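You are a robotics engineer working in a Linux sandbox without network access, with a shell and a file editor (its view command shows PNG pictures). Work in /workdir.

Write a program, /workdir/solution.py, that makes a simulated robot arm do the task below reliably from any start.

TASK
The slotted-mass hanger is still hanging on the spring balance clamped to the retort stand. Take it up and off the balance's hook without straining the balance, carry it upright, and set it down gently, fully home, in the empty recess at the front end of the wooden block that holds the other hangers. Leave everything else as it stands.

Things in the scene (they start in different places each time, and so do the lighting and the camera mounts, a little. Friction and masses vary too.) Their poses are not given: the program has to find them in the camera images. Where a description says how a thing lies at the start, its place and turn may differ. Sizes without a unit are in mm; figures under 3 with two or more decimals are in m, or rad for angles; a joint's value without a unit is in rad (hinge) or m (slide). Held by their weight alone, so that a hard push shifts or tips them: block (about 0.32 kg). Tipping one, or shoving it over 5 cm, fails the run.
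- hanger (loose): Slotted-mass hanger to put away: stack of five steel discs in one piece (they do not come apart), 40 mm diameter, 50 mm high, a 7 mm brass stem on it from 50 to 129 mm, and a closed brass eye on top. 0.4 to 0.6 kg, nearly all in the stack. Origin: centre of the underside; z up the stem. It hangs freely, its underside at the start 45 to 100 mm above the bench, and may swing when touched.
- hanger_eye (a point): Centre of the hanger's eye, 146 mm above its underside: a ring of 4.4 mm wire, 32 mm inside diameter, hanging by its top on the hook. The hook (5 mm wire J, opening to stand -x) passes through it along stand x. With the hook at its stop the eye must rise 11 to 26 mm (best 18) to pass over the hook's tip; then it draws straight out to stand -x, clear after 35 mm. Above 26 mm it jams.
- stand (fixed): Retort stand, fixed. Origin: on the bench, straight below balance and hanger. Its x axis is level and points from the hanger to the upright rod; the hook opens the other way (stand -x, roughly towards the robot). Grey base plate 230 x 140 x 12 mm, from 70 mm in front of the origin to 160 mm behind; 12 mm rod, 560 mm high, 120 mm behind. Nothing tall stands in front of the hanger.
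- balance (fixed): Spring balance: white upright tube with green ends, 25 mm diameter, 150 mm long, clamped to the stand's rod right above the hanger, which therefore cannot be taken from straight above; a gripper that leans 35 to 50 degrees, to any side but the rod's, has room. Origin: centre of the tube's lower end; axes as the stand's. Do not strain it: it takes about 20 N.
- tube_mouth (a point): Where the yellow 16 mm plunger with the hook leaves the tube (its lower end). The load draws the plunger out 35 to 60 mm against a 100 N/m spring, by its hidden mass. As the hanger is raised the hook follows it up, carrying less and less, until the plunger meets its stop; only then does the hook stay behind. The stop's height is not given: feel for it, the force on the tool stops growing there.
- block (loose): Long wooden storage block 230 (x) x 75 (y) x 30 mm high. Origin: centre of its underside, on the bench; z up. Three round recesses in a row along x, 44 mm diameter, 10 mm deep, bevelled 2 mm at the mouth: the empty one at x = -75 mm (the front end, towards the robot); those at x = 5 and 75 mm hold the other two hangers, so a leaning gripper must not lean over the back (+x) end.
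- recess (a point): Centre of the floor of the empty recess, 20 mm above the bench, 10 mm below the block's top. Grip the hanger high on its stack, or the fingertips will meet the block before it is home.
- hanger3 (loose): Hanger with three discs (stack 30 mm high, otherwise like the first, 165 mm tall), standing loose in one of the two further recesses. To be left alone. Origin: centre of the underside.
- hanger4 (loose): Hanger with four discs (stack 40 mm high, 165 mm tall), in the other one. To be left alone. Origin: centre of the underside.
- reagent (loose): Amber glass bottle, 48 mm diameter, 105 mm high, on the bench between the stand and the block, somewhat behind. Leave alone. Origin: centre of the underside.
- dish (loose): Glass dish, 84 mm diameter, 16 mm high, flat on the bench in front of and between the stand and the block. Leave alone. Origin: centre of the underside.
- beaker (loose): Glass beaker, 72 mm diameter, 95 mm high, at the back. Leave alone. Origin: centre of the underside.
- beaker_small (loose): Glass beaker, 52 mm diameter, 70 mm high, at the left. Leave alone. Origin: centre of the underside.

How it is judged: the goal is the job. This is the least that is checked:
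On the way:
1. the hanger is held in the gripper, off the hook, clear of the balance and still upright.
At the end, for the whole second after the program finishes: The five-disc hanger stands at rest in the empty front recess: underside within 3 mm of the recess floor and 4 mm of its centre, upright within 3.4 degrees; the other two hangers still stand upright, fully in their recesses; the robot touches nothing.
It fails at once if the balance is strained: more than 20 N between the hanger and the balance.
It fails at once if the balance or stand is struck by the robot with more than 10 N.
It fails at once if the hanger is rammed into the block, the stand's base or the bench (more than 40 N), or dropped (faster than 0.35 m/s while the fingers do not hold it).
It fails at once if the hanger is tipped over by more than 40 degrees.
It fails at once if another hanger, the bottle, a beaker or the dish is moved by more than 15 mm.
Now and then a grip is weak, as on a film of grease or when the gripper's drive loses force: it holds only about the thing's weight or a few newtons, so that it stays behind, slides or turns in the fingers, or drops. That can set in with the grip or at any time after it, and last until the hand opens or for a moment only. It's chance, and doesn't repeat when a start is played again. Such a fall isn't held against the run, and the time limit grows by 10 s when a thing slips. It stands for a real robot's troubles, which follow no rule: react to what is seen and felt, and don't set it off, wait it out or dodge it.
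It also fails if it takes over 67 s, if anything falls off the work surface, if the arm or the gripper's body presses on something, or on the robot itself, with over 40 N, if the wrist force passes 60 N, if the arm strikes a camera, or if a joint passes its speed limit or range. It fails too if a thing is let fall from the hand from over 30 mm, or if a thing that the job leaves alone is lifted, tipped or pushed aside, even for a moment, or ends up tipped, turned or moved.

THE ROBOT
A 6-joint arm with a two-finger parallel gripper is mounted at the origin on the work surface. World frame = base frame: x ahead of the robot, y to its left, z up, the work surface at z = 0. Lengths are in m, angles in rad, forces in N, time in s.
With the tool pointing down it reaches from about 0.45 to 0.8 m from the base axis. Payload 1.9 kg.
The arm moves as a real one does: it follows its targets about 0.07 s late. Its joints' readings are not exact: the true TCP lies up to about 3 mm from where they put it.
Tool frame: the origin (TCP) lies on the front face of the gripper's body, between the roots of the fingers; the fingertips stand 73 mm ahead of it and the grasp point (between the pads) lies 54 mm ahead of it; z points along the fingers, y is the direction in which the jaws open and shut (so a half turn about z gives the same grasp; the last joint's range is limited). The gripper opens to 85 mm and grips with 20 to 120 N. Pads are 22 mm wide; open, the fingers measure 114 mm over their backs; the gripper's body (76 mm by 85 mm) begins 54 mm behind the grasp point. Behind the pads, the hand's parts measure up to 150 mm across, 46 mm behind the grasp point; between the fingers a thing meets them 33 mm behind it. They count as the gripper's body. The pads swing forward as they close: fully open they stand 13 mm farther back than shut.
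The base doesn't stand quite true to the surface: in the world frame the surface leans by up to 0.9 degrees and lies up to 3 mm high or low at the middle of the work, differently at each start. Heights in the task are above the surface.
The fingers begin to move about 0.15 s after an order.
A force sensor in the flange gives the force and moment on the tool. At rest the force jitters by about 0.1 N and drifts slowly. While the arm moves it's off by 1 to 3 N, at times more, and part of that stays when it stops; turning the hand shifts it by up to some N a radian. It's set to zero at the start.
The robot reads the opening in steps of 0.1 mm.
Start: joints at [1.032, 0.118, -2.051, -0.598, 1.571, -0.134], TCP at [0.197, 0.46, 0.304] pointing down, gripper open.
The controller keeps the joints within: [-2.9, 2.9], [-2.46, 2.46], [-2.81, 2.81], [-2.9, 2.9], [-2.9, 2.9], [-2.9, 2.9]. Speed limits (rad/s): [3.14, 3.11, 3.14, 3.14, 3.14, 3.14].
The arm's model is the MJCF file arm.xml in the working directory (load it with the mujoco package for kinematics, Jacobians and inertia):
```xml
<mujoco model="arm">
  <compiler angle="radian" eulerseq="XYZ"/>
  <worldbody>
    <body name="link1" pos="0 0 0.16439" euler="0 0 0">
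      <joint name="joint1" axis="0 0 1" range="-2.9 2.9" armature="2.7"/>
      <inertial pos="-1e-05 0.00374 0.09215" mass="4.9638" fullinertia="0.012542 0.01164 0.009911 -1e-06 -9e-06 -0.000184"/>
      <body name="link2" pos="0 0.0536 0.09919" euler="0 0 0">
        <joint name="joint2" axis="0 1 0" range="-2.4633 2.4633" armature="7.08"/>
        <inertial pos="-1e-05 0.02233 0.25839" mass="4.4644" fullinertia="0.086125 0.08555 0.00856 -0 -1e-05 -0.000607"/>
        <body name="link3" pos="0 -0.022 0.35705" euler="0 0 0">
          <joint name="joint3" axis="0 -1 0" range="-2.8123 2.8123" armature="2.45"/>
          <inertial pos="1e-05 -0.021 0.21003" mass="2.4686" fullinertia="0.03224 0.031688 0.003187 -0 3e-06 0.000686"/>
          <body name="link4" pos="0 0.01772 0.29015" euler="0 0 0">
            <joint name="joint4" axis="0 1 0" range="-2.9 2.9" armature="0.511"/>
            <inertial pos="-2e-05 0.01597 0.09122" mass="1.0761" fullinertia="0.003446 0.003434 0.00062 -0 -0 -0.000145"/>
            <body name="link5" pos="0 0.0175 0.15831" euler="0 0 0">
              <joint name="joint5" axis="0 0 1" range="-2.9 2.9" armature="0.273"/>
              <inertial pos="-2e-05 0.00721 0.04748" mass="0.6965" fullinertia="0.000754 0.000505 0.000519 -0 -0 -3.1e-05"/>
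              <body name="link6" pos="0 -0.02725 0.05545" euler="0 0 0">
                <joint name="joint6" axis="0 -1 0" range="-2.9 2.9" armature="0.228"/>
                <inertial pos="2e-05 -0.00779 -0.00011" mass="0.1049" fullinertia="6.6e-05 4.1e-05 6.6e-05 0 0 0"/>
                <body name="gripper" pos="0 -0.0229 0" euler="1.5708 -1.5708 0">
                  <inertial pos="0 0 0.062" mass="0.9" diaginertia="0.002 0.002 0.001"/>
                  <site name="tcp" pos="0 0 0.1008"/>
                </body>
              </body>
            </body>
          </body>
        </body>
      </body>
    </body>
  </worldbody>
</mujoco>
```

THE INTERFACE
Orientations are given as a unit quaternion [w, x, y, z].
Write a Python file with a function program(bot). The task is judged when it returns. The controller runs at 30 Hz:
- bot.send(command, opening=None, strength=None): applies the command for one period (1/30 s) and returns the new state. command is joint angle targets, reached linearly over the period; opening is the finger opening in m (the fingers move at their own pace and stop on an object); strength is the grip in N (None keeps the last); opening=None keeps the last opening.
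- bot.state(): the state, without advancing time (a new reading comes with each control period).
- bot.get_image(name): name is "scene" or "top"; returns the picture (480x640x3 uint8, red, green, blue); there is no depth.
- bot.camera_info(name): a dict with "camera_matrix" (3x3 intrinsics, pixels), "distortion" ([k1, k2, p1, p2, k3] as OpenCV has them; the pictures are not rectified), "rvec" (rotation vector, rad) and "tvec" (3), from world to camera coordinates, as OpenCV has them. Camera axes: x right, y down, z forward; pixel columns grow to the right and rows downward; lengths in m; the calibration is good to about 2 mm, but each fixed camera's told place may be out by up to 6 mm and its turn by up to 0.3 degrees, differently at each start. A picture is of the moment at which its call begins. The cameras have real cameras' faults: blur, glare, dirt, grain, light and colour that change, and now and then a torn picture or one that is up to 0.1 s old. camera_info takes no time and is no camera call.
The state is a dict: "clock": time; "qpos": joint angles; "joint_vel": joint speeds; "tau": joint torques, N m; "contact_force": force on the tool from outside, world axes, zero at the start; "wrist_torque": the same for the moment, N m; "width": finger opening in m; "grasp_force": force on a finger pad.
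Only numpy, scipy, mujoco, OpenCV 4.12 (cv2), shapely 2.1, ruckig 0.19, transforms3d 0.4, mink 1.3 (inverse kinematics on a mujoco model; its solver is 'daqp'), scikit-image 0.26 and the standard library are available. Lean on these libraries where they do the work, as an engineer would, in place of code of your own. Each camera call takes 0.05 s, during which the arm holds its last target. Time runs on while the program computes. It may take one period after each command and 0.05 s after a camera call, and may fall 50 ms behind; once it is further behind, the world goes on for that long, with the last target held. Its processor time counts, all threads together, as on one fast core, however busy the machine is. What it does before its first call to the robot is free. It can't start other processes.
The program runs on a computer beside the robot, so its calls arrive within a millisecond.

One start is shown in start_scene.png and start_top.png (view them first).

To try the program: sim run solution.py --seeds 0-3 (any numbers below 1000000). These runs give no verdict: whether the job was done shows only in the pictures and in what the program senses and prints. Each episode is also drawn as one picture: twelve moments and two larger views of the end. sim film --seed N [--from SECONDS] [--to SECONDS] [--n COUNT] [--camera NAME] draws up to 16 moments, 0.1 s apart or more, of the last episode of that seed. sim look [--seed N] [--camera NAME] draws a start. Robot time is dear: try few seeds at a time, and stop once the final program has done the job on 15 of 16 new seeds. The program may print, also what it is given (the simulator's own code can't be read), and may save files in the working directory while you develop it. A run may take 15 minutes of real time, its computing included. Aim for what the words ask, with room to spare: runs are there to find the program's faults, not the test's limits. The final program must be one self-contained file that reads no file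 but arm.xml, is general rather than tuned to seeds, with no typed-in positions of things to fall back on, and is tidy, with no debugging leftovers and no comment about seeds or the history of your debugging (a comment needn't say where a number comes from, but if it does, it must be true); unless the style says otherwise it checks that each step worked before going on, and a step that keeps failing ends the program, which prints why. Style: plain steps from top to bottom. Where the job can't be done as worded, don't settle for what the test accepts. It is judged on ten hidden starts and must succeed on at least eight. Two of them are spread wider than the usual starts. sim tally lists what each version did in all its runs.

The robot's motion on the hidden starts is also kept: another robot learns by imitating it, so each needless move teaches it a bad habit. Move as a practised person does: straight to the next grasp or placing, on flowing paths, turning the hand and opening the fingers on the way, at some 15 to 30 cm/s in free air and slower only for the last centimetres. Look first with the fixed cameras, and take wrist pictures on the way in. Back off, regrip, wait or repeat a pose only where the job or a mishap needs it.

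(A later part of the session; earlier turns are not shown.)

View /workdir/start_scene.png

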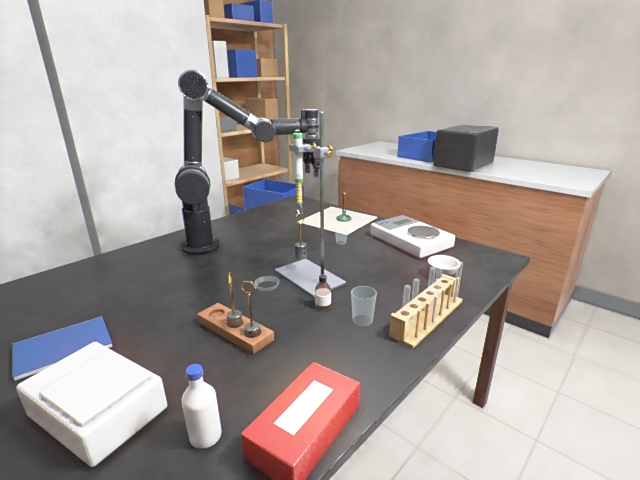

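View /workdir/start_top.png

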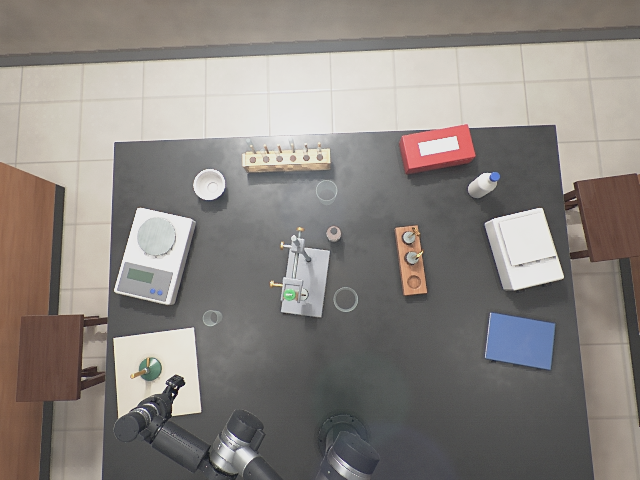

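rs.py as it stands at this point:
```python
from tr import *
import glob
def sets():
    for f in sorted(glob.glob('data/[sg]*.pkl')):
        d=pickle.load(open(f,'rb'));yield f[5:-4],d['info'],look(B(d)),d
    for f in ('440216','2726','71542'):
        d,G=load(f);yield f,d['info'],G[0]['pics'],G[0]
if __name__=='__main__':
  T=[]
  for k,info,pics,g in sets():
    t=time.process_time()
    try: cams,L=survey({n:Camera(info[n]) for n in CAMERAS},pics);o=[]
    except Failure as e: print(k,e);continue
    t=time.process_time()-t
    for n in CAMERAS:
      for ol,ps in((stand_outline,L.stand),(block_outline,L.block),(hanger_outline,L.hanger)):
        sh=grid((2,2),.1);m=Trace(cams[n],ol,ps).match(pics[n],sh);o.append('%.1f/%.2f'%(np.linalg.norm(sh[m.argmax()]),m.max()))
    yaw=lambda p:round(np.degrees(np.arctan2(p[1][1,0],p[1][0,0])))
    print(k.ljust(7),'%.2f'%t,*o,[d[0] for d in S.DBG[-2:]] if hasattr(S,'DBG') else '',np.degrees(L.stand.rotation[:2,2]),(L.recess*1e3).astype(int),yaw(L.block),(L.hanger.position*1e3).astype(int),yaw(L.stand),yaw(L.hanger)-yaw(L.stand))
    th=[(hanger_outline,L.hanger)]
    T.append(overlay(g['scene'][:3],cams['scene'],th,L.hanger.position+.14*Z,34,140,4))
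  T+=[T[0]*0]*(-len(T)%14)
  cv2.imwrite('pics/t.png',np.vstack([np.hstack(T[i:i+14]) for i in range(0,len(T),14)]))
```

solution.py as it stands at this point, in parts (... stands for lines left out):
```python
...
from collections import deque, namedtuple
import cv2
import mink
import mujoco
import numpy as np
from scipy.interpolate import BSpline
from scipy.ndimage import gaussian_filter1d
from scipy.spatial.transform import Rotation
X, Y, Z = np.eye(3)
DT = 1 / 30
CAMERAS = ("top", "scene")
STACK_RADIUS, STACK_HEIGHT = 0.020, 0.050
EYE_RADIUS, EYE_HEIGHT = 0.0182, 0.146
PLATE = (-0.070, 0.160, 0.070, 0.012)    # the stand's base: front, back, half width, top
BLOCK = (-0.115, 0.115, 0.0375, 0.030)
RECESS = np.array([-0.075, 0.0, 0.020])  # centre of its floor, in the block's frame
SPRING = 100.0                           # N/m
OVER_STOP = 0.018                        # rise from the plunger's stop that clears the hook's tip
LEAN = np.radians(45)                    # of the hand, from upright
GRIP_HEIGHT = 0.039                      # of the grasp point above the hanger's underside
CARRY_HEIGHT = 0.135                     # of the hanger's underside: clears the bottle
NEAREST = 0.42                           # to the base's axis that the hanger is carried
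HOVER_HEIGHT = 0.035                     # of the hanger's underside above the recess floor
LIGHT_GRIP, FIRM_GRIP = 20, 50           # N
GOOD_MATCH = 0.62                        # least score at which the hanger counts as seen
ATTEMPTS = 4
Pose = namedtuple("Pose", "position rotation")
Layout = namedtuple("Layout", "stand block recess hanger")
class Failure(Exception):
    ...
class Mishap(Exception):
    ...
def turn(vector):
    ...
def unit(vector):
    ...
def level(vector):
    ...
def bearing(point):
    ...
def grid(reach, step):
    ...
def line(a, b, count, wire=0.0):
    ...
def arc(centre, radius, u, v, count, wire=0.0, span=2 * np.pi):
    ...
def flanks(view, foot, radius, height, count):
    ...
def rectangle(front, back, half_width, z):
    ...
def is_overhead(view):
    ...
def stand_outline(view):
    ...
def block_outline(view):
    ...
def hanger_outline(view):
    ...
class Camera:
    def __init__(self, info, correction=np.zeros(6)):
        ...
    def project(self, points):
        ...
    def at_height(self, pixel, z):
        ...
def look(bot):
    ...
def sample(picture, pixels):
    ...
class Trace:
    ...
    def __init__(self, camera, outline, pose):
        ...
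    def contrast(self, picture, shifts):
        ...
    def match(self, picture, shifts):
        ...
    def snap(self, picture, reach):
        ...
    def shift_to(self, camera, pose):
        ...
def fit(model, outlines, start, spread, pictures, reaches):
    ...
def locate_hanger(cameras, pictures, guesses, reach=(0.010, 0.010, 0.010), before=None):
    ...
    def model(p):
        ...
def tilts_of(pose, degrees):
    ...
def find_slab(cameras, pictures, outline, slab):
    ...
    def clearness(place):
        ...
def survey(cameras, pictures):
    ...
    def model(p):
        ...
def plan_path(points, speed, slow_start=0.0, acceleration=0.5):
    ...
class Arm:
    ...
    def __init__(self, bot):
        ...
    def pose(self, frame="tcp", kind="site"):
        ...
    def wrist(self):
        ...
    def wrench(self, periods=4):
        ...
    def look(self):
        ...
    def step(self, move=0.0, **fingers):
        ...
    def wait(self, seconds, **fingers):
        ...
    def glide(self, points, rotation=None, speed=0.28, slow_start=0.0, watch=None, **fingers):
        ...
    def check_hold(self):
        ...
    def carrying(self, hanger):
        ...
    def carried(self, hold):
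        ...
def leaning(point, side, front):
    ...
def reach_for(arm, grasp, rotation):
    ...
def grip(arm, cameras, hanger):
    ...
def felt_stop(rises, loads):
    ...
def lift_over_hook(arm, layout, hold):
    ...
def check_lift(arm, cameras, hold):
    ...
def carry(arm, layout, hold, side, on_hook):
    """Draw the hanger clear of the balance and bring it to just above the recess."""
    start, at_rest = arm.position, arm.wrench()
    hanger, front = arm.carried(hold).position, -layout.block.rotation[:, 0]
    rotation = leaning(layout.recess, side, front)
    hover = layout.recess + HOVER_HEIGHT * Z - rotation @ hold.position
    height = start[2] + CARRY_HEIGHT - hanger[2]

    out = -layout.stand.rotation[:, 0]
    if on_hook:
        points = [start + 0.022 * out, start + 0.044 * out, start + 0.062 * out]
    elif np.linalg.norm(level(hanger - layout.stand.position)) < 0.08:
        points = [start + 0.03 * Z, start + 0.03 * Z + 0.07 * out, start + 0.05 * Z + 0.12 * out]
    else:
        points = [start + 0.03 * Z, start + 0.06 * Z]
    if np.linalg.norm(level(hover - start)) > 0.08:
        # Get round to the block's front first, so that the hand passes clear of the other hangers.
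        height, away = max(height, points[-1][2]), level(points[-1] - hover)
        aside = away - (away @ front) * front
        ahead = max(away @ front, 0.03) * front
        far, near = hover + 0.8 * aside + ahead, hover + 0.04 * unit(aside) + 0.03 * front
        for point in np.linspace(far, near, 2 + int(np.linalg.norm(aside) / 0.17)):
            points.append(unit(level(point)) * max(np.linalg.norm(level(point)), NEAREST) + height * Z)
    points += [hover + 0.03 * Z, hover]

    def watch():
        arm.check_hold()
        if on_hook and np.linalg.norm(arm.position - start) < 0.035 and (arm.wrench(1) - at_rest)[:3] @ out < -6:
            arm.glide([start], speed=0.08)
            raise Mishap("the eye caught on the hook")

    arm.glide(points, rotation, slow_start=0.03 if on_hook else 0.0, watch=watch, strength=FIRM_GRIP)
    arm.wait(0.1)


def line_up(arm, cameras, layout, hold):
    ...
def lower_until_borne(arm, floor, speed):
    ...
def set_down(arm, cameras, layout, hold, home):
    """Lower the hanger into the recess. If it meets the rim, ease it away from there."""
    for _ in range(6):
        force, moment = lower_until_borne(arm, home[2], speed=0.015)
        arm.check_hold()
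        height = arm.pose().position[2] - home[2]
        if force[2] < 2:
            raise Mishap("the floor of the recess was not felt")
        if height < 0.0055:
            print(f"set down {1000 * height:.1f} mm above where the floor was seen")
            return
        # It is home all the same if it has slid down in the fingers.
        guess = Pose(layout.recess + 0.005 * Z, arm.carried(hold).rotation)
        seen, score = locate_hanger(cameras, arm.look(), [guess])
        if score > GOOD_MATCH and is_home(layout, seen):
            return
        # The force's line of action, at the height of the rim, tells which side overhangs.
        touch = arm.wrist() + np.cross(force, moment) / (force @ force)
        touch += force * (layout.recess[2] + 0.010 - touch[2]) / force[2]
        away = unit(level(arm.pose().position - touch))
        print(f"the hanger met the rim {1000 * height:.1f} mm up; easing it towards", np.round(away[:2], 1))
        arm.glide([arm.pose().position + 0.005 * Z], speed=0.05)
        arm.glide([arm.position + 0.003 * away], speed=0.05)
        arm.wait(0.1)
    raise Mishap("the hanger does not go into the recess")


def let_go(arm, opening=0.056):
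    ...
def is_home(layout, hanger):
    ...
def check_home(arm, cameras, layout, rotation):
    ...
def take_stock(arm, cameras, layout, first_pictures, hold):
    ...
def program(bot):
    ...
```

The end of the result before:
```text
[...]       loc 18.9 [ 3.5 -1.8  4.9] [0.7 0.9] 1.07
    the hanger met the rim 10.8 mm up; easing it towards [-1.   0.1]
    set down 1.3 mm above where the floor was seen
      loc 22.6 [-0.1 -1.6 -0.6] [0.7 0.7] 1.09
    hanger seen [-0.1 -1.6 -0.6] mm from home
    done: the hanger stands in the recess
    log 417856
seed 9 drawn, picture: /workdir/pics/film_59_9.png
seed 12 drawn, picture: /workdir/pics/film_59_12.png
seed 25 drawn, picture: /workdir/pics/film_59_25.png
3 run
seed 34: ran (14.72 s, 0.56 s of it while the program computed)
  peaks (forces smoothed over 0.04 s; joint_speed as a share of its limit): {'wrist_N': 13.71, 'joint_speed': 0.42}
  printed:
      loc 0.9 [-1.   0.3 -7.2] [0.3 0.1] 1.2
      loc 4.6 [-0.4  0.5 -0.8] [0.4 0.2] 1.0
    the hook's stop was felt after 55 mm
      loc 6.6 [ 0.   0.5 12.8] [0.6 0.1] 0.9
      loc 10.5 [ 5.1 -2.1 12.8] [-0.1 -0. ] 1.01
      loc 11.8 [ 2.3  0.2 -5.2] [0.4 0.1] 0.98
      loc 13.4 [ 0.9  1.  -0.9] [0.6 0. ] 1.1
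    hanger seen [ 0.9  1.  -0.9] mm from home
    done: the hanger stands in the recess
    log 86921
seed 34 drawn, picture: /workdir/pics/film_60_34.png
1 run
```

```bash
cd /workdir; python - <<'E'
s=open('solution.py').read()
s=s.replace('''        away = unit(level(arm.pose().position - touch))
        print(f"the hanger met the rim {1000 * height:.1f} mm up; easing it towards", np.round(away[:2], 1))
''','''        away = unit(level(arm.pose().position - touch))
        if score > GOOD_MATCH:
            away = unit(away + level(layout.recess - seen.position) / 0.003)
        print(f"the hanger met the rim, {1000 * height:.1f} mm up")
''')
open('solution.py','w').write(s)
E
sed -n '1,/^def reach_for/p' solution.py; awk 'length>110{print FILENAME": "FNR": "length}' solution.py
```

```text
"""Take the slotted-mass hanger off the spring balance and stand it in the block's empty recess.

Things are found by fitting their outlines to the pictures of both fixed cameras. The cameras'
told places are some millimetres out, so the held hanger is measured again just above the recess,
where that error cancels. The steps of the job are in program(), at the end of the file.
"""
from collections import deque, namedtuple

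import cv2
import mink
import mujoco
import numpy as np
from scipy.interpolate import BSpline
from scipy.ndimage import gaussian_filter1d
from scipy.spatial.transform import Rotation

X, Y, Z = np.eye(3)
DT = 1 / 30
CAMERAS = ("top", "scene")

STACK_RADIUS, STACK_HEIGHT = 0.020, 0.050
EYE_RADIUS, EYE_HEIGHT = 0.0182, 0.146
PLATE = (-0.070, 0.160, 0.070, 0.012)    # the stand's base: front, back, half width, top
BLOCK = (-0.115, 0.115, 0.0375, 0.030)
RECESS = np.array([-0.075, 0.0, 0.020])  # centre of its floor, in the block's frame
SPRING = 100.0                           # N/m
OVER_STOP = 0.018                        # rise from the plunger's stop that clears the hook's tip

LEAN = np.radians(45)                    # of the hand, from upright
GRIP_HEIGHT = 0.039                      # of the grasp point above the hanger's underside
CARRY_HEIGHT = 0.135                     # of the hanger's underside: clears the bottle
NEAREST = 0.42                           # to the base's axis that the hanger is carried
HOVER_HEIGHT = 0.035                     # of the hanger's underside above the recess floor
LIGHT_GRIP, FIRM_GRIP = 20, 50           # N
GOOD_MATCH = 0.62                        # least score at which the hanger counts as seen
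ATTEMPTS = 4

Pose = namedtuple("Pose", "position rotation")
Layout = namedtuple("Layout", "stand block recess hanger")


class Failure(Exception):
    """The job cannot go on."""


class Mishap(Exception):
    """A step went wrong, and the hanger has to be taken afresh."""


def turn(vector):
    return Rotation.from_rotvec(vector).as_matrix()


def unit(vector):
    return vector / np.linalg.norm(vector, axis=-1, keepdims=True)


def level(vector):
    return vector * (1, 1, 0)


def bearing(point):
    """The turn about the base's axis from straight ahead to the point."""
    return turn(np.arctan2(point[1], point[0]) * Z)


def grid(reach, step):
    """All points, `step` apart, within plus and minus `reach` along each axis."""
    axes = [np.arange(-r, r + step / 2, step) for r in reach]
    return np.stack(np.meshgrid(*axes), axis=-1).reshape(-1, len(axes))


# ------------------------------------------------------------------------------------ outlines
# An outline has a row for each of its points: position (3), direction (3), and the thickness of
# the wire that it runs along, or 0 for an edge. It is given in the thing's own frame, and depends
# on `view`, the camera's place in that frame.

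def line(a, b, count, wire=0.0):
    points = a + np.outer((np.arange(count) + 0.5) / count, b - a)
    return np.c_[points, np.tile(unit(b - a), (count, 1)), np.full(count, wire)]


def arc(centre, radius, u, v, count, wire=0.0, span=2 * np.pi):
    angle = ((np.arange(count) + 0.5) / count - 0.5)[:, None] * span
    points = centre + radius * (np.cos(angle) * u + np.sin(angle) * v)
    return np.c_[points, np.cos(angle) * v - np.sin(angle) * u, np.full(count, wire)]


def flanks(view, foot, radius, height, count):
    """The two sides of an upright cylinder."""
    side = radius * unit(np.cross(Z, view - foot))
    return np.vstack([line(foot + s, foot + s + height * Z, count) for s in (side, -side)])


def rectangle(front, back, half_width, z):
    corners = np.array([[front, -half_width, z], [back, -half_width, z],
                        [back, half_width, z], [front, half_width, z]])
    return np.vstack([line(a, b, round(np.linalg.norm(b - a) / 0.010))
                      for a, b in zip(corners, np.roll(corners, -1, axis=0))])


def is_overhead(view):
    return unit(view)[2] > 0.8


def stand_outline(view):
    parts = [rectangle(*PLATE)]
    if not is_overhead(view):
        parts += [flanks(view, 0.120 * X + 0.04 * Z, 0.006, 0.34, 14),  # the rod
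                  flanks(view, 0.360 * Z, 0.0125, 0.05, 5)]             # the balance's tube
    return np.vstack(parts)


def block_outline(view):
    edges = rectangle(*BLOCK)
    in_sight = np.sum((view - edges[:, :3]) * np.cross(edges[:, 3:6], Z), axis=1) > 0
    feet = edges[in_sight]  # of the sides that face the camera
    rim = arc(RECESS + 0.009 * Z, 0.0225, X, Y, 60 if is_overhead(view) else 16)
    if is_overhead(view):
        feet[:, 2] = 0.008  # these sides look much like the top, so the edge shows low down
        return np.vstack([edges[~in_sight], feet, rim])
    feet[:, 2] = 0.0
    return np.vstack([edges, feet[::2], rim])


def hanger_outline(view):
    """The eye lies in the y-z plane."""
    parts = [arc(STACK_HEIGHT * Z, 0.97 * STACK_RADIUS, X, Y, 36 if is_overhead(view) else 16),
             arc(EYE_HEIGHT * Z, EYE_RADIUS, Y, Z, 20, wire=0.0044),
             line(0.058 * Z, 0.124 * Z, 5 if is_overhead(view) else 14, wire=0.007)]
    if not is_overhead(view):
        near = unit(level(view))
        parts += [flanks(view, 0.004 * Z, STACK_RADIUS, 0.042, 5),
                  arc(0 * Z, STACK_RADIUS, near, np.cross(Z, near), 5, span=2.2)]
    return np.vstack(parts)


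# ------------------------------------------------------------------------------------- seeing

class Camera:
    def __init__(self, info, correction=np.zeros(6)):
        """`correction` shifts (3) and turns (3) the camera from its told place."""
        self.info = info
        self.lens = info["camera_matrix"], info["distortion"]
        self.centre = correction[:3] - turn(info["rvec"]).T @ info["tvec"]
        self.rotation = turn(correction[3:]) @ turn(info["rvec"])

    def project(self, points):
        local = (np.reshape(points, (-1, 3)) - self.centre) @ self.rotation.T
        return cv2.projectPoints(local, np.zeros(3), np.zeros(3), *self.lens)[0][:, 0]

    def at_height(self, pixel, z):
        """The point at height z that is seen at the pixel."""
        ideal = cv2.undistortPoints(np.array([[pixel]], float), *self.lens)[0, 0]
        ray = self.rotation.T @ np.append(ideal, 1.0)
        return self.centre + ray * (z - self.centre[2]) / ray[2]


def look(bot):
    """A Lab picture from each camera: the median of three, against grain and torn frames."""
    rounds = [[bot.get_image(name) for name in CAMERAS] for _ in range(3)]
    pictures = {}
    for name, (a, b, c) in zip(CAMERAS, zip(*rounds)):
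        median = np.clip(c, np.minimum(a, b), np.maximum(a, b))
        pictures[name] = cv2.cvtColor(median, cv2.COLOR_RGB2Lab).astype(np.float32)
    return pictures


def sample(picture, pixels):
    """The picture's values at an N x M x 2 array of pixel positions."""
    return cv2.remap(picture, pixels.astype(np.float32), None, cv2.INTER_LINEAR,
                     borderMode=cv2.BORDER_REPLICATE)


class Trace:
    """A thing's outline as one camera should see it."""

    def __init__(self, camera, outline, pose):
        rows = outline((camera.centre - pose.position) @ pose.rotation)
        self.local = rows[:, :3]
        points = pose.position + self.local @ pose.rotation.T
        self.pixels = camera.project(points)
        along = unit(camera.project(points + 1e-4 * rows[:, 3:6] @ pose.rotation.T) - self.pixels)
        self.normals = along[:, ::-1] * (1, -1)
        self.wire = rows[:, 6:] * camera.lens[0][0, 0] / np.linalg.norm(pose.position - camera.centre)

    def contrast(self, picture, shifts):
        """How clearly each point (rows) shows at each pixel shift (columns)."""
        across = np.where(self.wire > 0, self.wire / 2 + 0.9, 0.7) * self.normals
        left, middle, right = (sample(picture, (self.pixels + k * across)[:, None] + shifts)
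                               for k in (-1, 0, 1))
        edge = np.linalg.norm(left - right, axis=2)
        ridge = np.linalg.norm(middle - (left + right) / 2, axis=2) - 0.4 * edge
        return np.where(self.wire > 0, np.maximum(ridge, 0), edge)

    def match(self, picture, shifts):
        """The whole outline's score, from 0 to 1, at each pixel shift."""
        contrast = self.contrast(picture, shifts)
        return np.mean(contrast / (contrast + 20), axis=0)

    def snap(self, picture, reach):
        """For each point, how many pixels along its normal it really lies, and how surely."""
        if reach > 3:  # so far off, only the outline as a whole can be recognised
            shifts = grid((reach, reach), 1)
            return self.normals @ shifts[self.match(picture, shifts).argmax()], np.full(len(self.wire), 0.5)
        offsets = np.arange(-reach, reach + 0.01, 0.125)
        contrast = self.contrast(picture, offsets[:, None] * self.normals[:, None])
        contrast = gaussian_filter1d(contrast, 2, axis=1)
        offset, peak = offsets[contrast.argmax(axis=1)], contrast.max(axis=1)
        return offset, (np.abs(offset) < reach) * peak ** 2 / (peak ** 2 + 15 ** 2)

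    def shift_to(self, camera, pose):
        """How many pixels along its normal each point moves for another camera place and pose."""
        pixels = camera.project(pose.position + self.local @ pose.rotation.T)
        return np.sum((pixels - self.pixels) * self.normals, axis=1)


def fit(model, outlines, start, spread, pictures, reaches):
    """Adjust parameters, known to within `spread`, until the outlines lie on the pictures.

    model(parameters) gives the cameras and a pose for each outline. There is one round of robust
    least squares for each of `reaches`, the number of pixels within which edges are sought.
    """
    values = np.array(start, float)
    pairs = [(name, i) for name in CAMERAS for i in range(len(outlines))]
    for reach in reaches:
        cameras, poses = model(values)
        traces = {(name, i): Trace(cameras[name], outlines[i], poses[i]) for name, i in pairs}
        offset, trust = np.hstack([traces[name, i].snap(pictures[name], reach) for name, i in pairs])
        slopes = np.array([
            np.hstack([traces[name, i].shift_to(cameras[name], poses[i]) for name, i in pairs])
            for cameras, poses in map(model, values + 0.01 * np.diag(spread))]) / 0.01
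        step = np.zeros(len(values))
        for scale in np.geomspace(reach, 0.4, 8):
            weight = trust / (1 + ((offset - step @ slopes) / scale) ** 2) / 0.6 ** 2
            step = np.linalg.solve(slopes * weight @ slopes.T + np.eye(len(values)),
                                   slopes * weight @ offset - (values - start) / spread)
        values += step * spread
    return model(values)


def locate_hanger(cameras, pictures, guesses, reach=(0.010, 0.010, 0.010), before=None):
    """The hanger's pose within `reach` of one of the guessed poses, and its score (0 to 2).

    What was already there in the pictures `before` is not taken for the hanger.
    """
    moves = grid(reach, 0.002)
    best_score, best = -np.inf, None
    for guess in guesses:
        score = -0.9 * np.linalg.norm(guess.rotation[:2, 2])  # upright is likeliest
        for name, camera in cameras.items():
            ends = camera.project(guess.position + 0.1 * Z + 0.01 * np.array([0 * Z, X, Y, Z]))
            shifts = moves @ (ends[1:] - ends[0]) / 0.01
            span = np.ceil(np.abs(shifts).max(axis=0))
            trace = Trace(camera, hanger_outline, guess)
            table = trace.match(pictures[name], grid(span, 1))
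            if before:
                table -= trace.match(before[name], grid(span, 1))
            table = table.reshape(int(2 * span[1] + 1), -1).astype(np.float32)
            score = score + sample(table, (shifts + span)[None])[0]
        if score.max() > best_score:
            best_score, best = score.max(), Pose(guess.position + moves[score.argmax()], guess.rotation)

    def model(p):
        return cameras, [Pose(best.position + p[:3], turn(p[3:]) @ best.rotation)]

    spread = np.array([0.004, 0.004, 0.004, 0.012, 0.012, 0.15])
    _, (pose,) = fit(model, [hanger_outline], np.zeros(6), spread, pictures, (2, 1.5))
    score = sum(Trace(camera, hanger_outline, pose).match(pictures[name], np.zeros((1, 2)))[0]
                for name, camera in cameras.items())
    return pose, score


def tilts_of(pose, degrees):
    """The pose, and the same tilted every way about the stack by up to so many degrees."""
    pivot = pose.position + GRIP_HEIGHT * pose.rotation[:, 2]
    tilts = [turn(np.radians([x, y, 0])) for x, y in grid((degrees, degrees), 5) if np.hypot(x, y) <= degrees + 1]
    return [Pose(pivot + tilt @ (pose.position - pivot), tilt @ pose.rotation) for tilt in tilts]


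def find_slab(cameras, pictures, outline, slab):
    """Rough x, y and heading of a thing that has a rectangular top face and lies within reach."""
    front, back, half_width, z = slab
    cell, size = 0.004, 320
    middle = np.array([0.6, 0.0, z])
    cells = (np.stack(np.mgrid[:size, :size], axis=-1) - size / 2) * cell
    length, width = round((back - front) / cell), round(2 * half_width / cell)
    flat = middle + np.pad(cells, ((0, 0), (0, 0), (0, 1)))
    corners = flat[[0, 0, -1, -1], [0, -1, 0, -1]]
    smooth = cv2.GaussianBlur(pictures["top"], (0, 0), 0.8)
    square = np.float32([[0, 0], [1, 0], [0, 1], [1, 1]]) * (size - 1)

    # In a plan view turned to each heading, look for edges along all four sides.
    found = []
    for yaw in np.radians(np.arange(-48, 49, 4)):
        rotation = turn(yaw * Z)
        pixels = cameras["top"].project(middle + (corners - middle) @ rotation.T)
        warp = cv2.getPerspectiveTransform(np.float32(pixels), square)
        plan = cv2.warpPerspective(smooth, warp, (size, size), borderMode=cv2.BORDER_REPLICATE)
        ends, sides = (np.linalg.norm(np.roll(plan, 1, k) - np.roll(plan, -1, k), axis=2) for k in (0, 1))
        ends, sides = cv2.blur(ends / (ends + 15), (width, 1)), cv2.blur(sides / (sides + 15), (1, length))
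        score = sum(np.roll(ends, k * (length // 2), 0) + 2 * np.roll(sides, k * (width // 2), 1)
                    for k in (-1, 1))
        for i, j in np.argwhere((score == cv2.dilate(score, np.ones((21, 21)))) & (score > 1.2)):
            origin = level(middle + rotation @ (flat[i, j] - middle - (front + back) / 2 * X))
            if 0.35 < np.linalg.norm(origin) < 0.9:
                found.append((score[i, j], *origin[:2], yaw))

    def clearness(place):
        pose = Pose(np.array([*place[:2], 0.0]), turn(place[2] * Z))
        return sum(Trace(camera, outline, pose).match(pictures[name], grid((reach, reach), 1)).max()
                   for (name, camera), reach in zip(cameras.items(), (2, 8)))

    if not found:
        raise Failure("the stand or the block is not to be seen")
    return max((place for _, *place in sorted(found)[-10:]), key=clearness)


def survey(cameras, pictures):
    """Find the things, and correct the cameras' places so that the two views agree."""
    def model(p):
        height, tilt = p[12], np.array([p[13], p[14], 0.0])
        poses = [Pose(np.array([x, y, height + tilt[0] * y - tilt[1] * (x - 0.6)]),
                      turn(tilt) @ turn(yaw * Z)) for x, y, yaw in (p[15:18], p[18:21])]
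        return {"top": Camera(cameras["top"].info, p[:6]),
                "scene": Camera(cameras["scene"].info, p[6:12])}, poses

    # Parameters: two camera corrections, the bench's height and tilt, the stand, the block.
    start = np.r_[np.zeros(15), find_slab(cameras, pictures, stand_outline, PLATE),
                  find_slab(cameras, pictures, block_outline, BLOCK)]
    spread = np.r_[([0.003] * 3 + [0.0025] * 3) * 2, 0.002, 0.007, 0.007, [0.02, 0.02, 0.1] * 2]
    corrected, (stand, block) = fit(model, [stand_outline, block_outline], start, spread, pictures,
                                    (9, 3, 2, 1.5))

    guess = Pose(stand.position + 0.073 * stand.rotation[:, 2], stand.rotation)
    hanger, score = locate_hanger(corrected, pictures, [guess], (0.002, 0.002, 0.044))
    if score < 0.75 * GOOD_MATCH:
        raise Failure("no hanger is to be seen on the balance")
    return corrected, Layout(stand, block, block.position + block.rotation @ RECESS, hanger)


# ------------------------------------------------------------------------------------- moving

def plan_path(points, speed, slow_start=0.0, acceleration=0.5):
    """Positions, one per control period, along the smooth curve that the points steer.

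    Also gives the share of the way done at each. The first `slow_start` metres are taken slowly.
    """
    degree = min(3, len(points) - 1)
    knots = np.r_[[0] * degree, np.linspace(0, 1, len(points) - degree + 1), [1] * degree]
    curve = BSpline(knots, np.array(points), degree)(np.linspace(0, 1, 300))
    steps = np.maximum(np.linalg.norm(np.diff(curve, axis=0), axis=1), 1e-9)
    way = np.r_[0, np.cumsum(steps)]
    bend = np.linalg.norm(np.diff(np.diff(curve, axis=0) / steps[:, None], axis=0), axis=1) / steps[1:]
    limit = np.r_[0, np.minimum(speed, np.sqrt(2 * acceleration / (bend + 1e-6))), 0]
    limit[way < slow_start] = np.minimum(limit[way < slow_start], 0.08)
    speeds = np.sqrt(np.min(limit ** 2 + 2 * acceleration * np.abs(way[:, None] - way), axis=1))
    times = np.r_[0, np.cumsum(2 * steps / (speeds[:-1] + speeds[1:]))]
    done = np.interp(np.arange(-3 * DT, times[-1] + 4 * DT, DT), times, way)
    done = gaussian_filter1d(done, 1.5, mode="nearest", radius=3)[1:]
    return np.transpose([np.interp(done, way, axis) for axis in curve.T]), done / way[-1]


class Arm:
    """Moves the grasp point; `position` and `rotation` are its last ordered pose."""

    def __init__(self, bot):
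        model = mujoco.MjModel.from_xml_path("arm.xml")
        model.site("tcp").pos[2] += 0.054
        self.ordered, self.actual = mink.Configuration(model), mink.Configuration(model)
        self.task = mink.FrameTask("tcp", "site", position_cost=1.0, orientation_cost=0.3)
        self.limits = [mink.ConfigurationLimit(model, min_distance_from_limits=0.03),
                       mink.VelocityLimit(model, {f"joint{i}": 1.2 for i in range(1, 7)})]
        self.wrenches = deque(maxlen=8)
        self.bot, self.state = bot, bot.state()
        self.ordered.update(self.state["qpos"])
        self.position, self.rotation = self.pose()

    def pose(self, frame="tcp", kind="site"):
        """Where the joints' readings put the grasp point, or another frame."""
        self.actual.update(self.state["qpos"])
        pose = self.actual.get_transform_frame_to_world(frame, kind)
        return Pose(pose.translation(), pose.rotation().as_matrix())

    def wrist(self):
        """The point about which the sensor's moment is taken."""
        return self.pose("link6", "body").position

    def wrench(self, periods=4):
        """Force and moment on the tool, averaged over the last few periods."""
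        return np.mean(list(self.wrenches)[-periods:], axis=0)

    def look(self):
        pictures = look(self.bot)
        self.state = self.bot.state()
        return pictures

    def step(self, move=0.0, **fingers):
        """One control period, in which the ordered position shifts by `move`."""
        self.position = self.position + move
        self.task.set_target(mink.SE3.from_rotation_and_translation(
            mink.SO3.from_matrix(self.rotation), self.position))
        for _ in range(2):
            velocity = mink.solve_ik(self.ordered, [self.task], DT, "daqp", 1e-6, limits=self.limits)
            self.ordered.integrate_inplace(velocity, DT)
        if np.linalg.norm(self.task.compute_error(self.ordered)[:3]) > 0.01:
            raise Failure("the way leads out of the arm's reach")
        self.state = self.bot.send(self.ordered.q, **fingers)
        self.wrenches.append(np.r_[self.state["contact_force"], self.state["wrist_torque"]])

    def wait(self, seconds, **fingers):
        for _ in range(round(seconds / DT)):
            self.step(**fingers)

    def glide(self, points, rotation=None, speed=0.28, slow_start=0.0, watch=None, **fingers):
        """Flow along the points to the last one, calling `watch` in each period.

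        If a `rotation` is to be reached, the hand swings round with the arm on the way, and makes
        the rest of the turn well before it arrives.
        """
        positions, shares = plan_path([self.position, *points], speed, slow_start)
        first = bearing(self.position).T @ self.rotation
        if rotation is not None:
            rest = Rotation.from_matrix(bearing(points[-1]).T @ rotation @ first.T).as_rotvec()
        self.wrenches.clear()
        for position, share in zip(positions, np.minimum(shares / 0.85, 1)):
            if rotation is not None:
                self.rotation = bearing(position) @ turn(rest * share ** 2 * (3 - 2 * share)) @ first
            self.step(position - self.position, **fingers)
            if watch:
                watch()
            if np.linalg.norm((self.wrenches[-1] - self.wrenches[0])[:3]) > 20:
                raise Failure("the hand has run into something")

    def check_hold(self):
        if abs(self.state["width"] - 2 * STACK_RADIUS) > 0.006:
            raise Mishap("the stack is not between the fingers")

    def carrying(self, hanger):
        """The hanger's pose in the hand's frame."""
        hand = self.pose()
        return Pose((hanger.position - hand.position) @ hand.rotation, hand.rotation.T @ hanger.rotation)

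    def carried(self, hold):
        """Where the hanger is if it still has that pose in the hand."""
        hand = self.pose()
        return Pose(hand.position + hand.rotation @ hold.position, hand.rotation @ hold.rotation)


def leaning(point, side, front):
    """The hand's rotation for a hanger at the point, leaning to the left (+1) or right (-1).

    It leans 55 degrees round from the free side, `front`, as far as the arm allows: nearer towards
    the base the fourth joint would meet the bench, or the elbow its limit.
    """
    inwards = -unit(level(point))
    swing = 55 + side * np.degrees(np.arctan2(np.cross(front, inwards)[2], front @ inwards))
    least = np.interp(np.linalg.norm(level(point)), (0.44, 0.52), (66, 56))
    back = turn(-side * np.radians(np.clip(swing, least, 75)) * Z) @ inwards
    fingers, jaws = -np.sin(LEAN) * back - np.cos(LEAN) * Z, -side * np.cross(Z, back)
    return np.c_[np.cross(jaws, fingers), jaws, fingers]


# -------------------------------------------------------------------------------------- steps

def reach_for(arm, grasp, rotation):
solution.py: 277: 114
solution.py: 566: 113
```

```bash
cd /workdir; python - <<'E'
s=open('solution.py').read()
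a=s.index("\n    def at_height");b=s.index("\n\ndef look(bot)");s=s[:a]+s[b:]
s=s.replace('''    tilts = [turn(np.radians([x, y, 0])) for x, y in grid((degrees, degrees), 5) if np.hypot(x, y) <= degrees + 1]
''','''    tilts = [turn(np.radians([x, y, 0])) for x, y in grid((degrees, degrees), 5)
             if np.hypot(x, y) <= degrees + 1]
''')
s=s.replace('''        if on_hook and np.linalg.norm(arm.position - start) < 0.035 and (arm.wrench(1) - at_rest)[:3] @ out < -6:
''','''        passing_tip = on_hook and np.linalg.norm(arm.position - start) < 0.035
        if passing_tip and (arm.wrench(1) - at_rest)[:3] @ out < -6:
''')
s=s.replace("The point about which the sensor's moment is taken.","Near enough, the point about which the sensor's moment is taken.")
s=s.replace('"""The eye lies in the y-z plane."""','"""The eye lies in the y-z plane. The stack\'s top looks a little smaller than it is."""')
s=s.replace('''    score = sum(Trace(camera, hanger_outline, pose).match(pictures[name], np.zeros((1, 2)))[0]
                for name, camera in cameras.items())
    return pose, score
''','''    return pose, clearness(cameras, pictures, hanger_outline, pose)
''')
s=s.replace('''def locate_hanger(''','''def clearness(cameras, pictures, outline, pose, reaches=(0, 0)):
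    """The outline's score, from 0 to 2, in both views, each shifted by up to so many pixels."""
    return sum(Trace(cameras[name], outline, pose).match(pictures[name], grid((reach, reach), 1)).max()
               for name, reach in zip(CAMERAS, reaches))


def locate_hanger(''').replace("and its score (0 to 2).","and its clearness.").replace("# least score at which the hanger counts as seen","# least clearness at which a thing counts as seen")
a=s.index("    def clearness(place)");b=s.index("def survey(")
s=s[:a]+'''    if not found:
        raise Failure("the stand or the block is not to be seen")
    _, x, y, yaw = max(sorted(found)[-10:], key=lambda f: clearness(
        cameras, pictures, outline, Pose(np.array([f[1], f[2], 0.0]), turn(f[3] * Z)), (2, 8)))
    return x, y, yaw


'''+s[b:]
s=s.replace('''(9, 3, 2, 1.5))

''','''(9, 3, 2, 1.5))
    if clearness(corrected, pictures, block_outline, block) < GOOD_MATCH:
        raise Failure("the block is not to be seen")

''')
s=s.replace("        points = [start + 0.022 * out, start + 0.044 * out, start + 0.062 * out]","        onward = side * np.cross(out, Z)\n        points = [start + 0.022 * out, start + 0.044 * out, start + 0.062 * out + 0.012 * onward]")
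s=s.replace('''        model.site("tcp").pos[2] += 0.054
''','''        model.site("tcp").pos[2] += 0.054  # to the grasp point
''')
open('solution.py','w').write(s)
E
python clr.py | head -5; OMP_NUM_THREADS=1 python rs.py | wc -l;  OMP_NUM_THREADS=1 python rs.py | grep -c seen; sim run solution.py --seeds 100-107 | grep -v drawn
```

```text
('carry', 'body', 'tube') 1 [0.44, 0.41, -0.44, 0.56, -0.3, -0.33, 0.09, 0.61, -0.05]
('carry', 'knuck', 'h3') 3 [0.6, -0.2, -0.38, 0.49, 0.09, 0.28, 0.06, 0.69, 0.05]
('carry', 'H', 'tube') 10 [0.45, 0.16, -0.15, 0.65, -0.34, 0.39, 0.09, 0.65, 0.01]
('place', 'f1', 'h3s') 10 [0.67, -0.08, 0.1, 0.65, 0.2, 0.39, 0.05, 0.7, 0.04]
('reach', 'body', 'bottle') 15 [0.68, 0.12, -0.13, 0.53, -0.16, -0.21, 0.05, 0.66, 0.0]
41
0
seed 100: ran (15.69 s, 0.56 s of it while the program computed)
  peaks (forces smoothed over 0.04 s; joint_speed as a share of its limit): {'wrist_N': 5.75, 'joint_speed': 0.29}
  printed:
    the hook's stop was felt after 48 mm
    set down 0.5 mm above where the floor was seen
    hanger seen [ 1.1 -1.4 -0.2] mm from home
    done: the hanger stands in the recess
seed 101: ran (16.39 s, 0.53 s of it while the program computed)
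  peaks (forces smoothed over 0.04 s; joint_speed as a share of its limit): {'wrist_N': 5.83, 'joint_speed': 0.38}
  printed:
    the hook's stop was felt after 46 mm
    set down 0.5 mm above where the floor was seen
    hanger seen [-0.1  0.5 -1.4] mm from home
    done: the hanger stands in the recess
seed 102: ran (14.77 s, 0.54 s of it while the program computed)
  peaks (forces smoothed over 0.04 s; joint_speed as a share of its limit): {'wrist_N': 4.81, 'joint_speed': 0.35}
  printed:
    the hook's stop was felt after 39 mm
    set down 1.3 mm above where the floor was seen
    hanger seen [-0.4 -1.7 -1.1] mm from home
    done: the hanger stands in the recess
seed 103: ran (17.04 s, 0.51 s of it while the program computed)
  peaks (forces smoothed over 0.04 s; joint_speed as a share of its limit): {'wrist_N': 5.22, 'joint_speed': 0.37}
  printed:
    the hook's stop was felt after 43 mm
    set down 0.6 mm above where the floor was seen
    hanger seen [-0.4  0.7 -1.1] mm from home
    done: the hanger stands in the recess
seed 104: ran (14.75 s, 0.55 s of it while the program computed)
  peaks (forces smoothed over 0.04 s; joint_speed as a share of its limit): {'wrist_N': 5.29, 'joint_speed': 0.3}
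  printed:
    the hook's stop was felt after 42 mm
    set down -0.5 mm above where the floor was seen
    hanger seen [-1.1 -1.6  0.2] mm from home
    done: the hanger stands in the recess
seed 105: ran (15.06 s, 0.53 s of it while the program computed)
  peaks (forces smoothed over 0.04 s; joint_speed as a share of its limit): {'wrist_N': 8.2, 'joint_speed': 0.31}
  printed:
    the hook's stop was felt after 50 mm
    set down 4.0 mm above where the floor was seen
    hanger seen [ 0.1 -1.2  0.7] mm from home
    done: the hanger stands in the recess
seed 106: ran (16.27 s, 0.54 s of it while the program computed)
  peaks (forces smoothed over 0.04 s; joint_speed as a share of its limit): {'wrist_N': 6.41, 'joint_speed': 0.44}
  printed:
    the hook's stop was felt after 50 mm
    set down -1.2 mm above where the floor was seen
    hanger seen [-0.7  1.1 -1. ] mm from home
    done: the hanger stands in the recess
seed 107: ran (15.74 s, 0.54 s of it while the program computed)
  peaks (forces smoothed over 0.04 s; joint_speed as a share of its limit): {'wrist_N': 5.35, 'joint_speed': 0.27}
  printed:
    the hook's stop was felt after 41 mm
    set down -0.8 mm above where the floor was seen
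    hanger seen [ 0.2 -0.8 -0.8] mm from home
    done: the hanger stands in the recess
8 run
```

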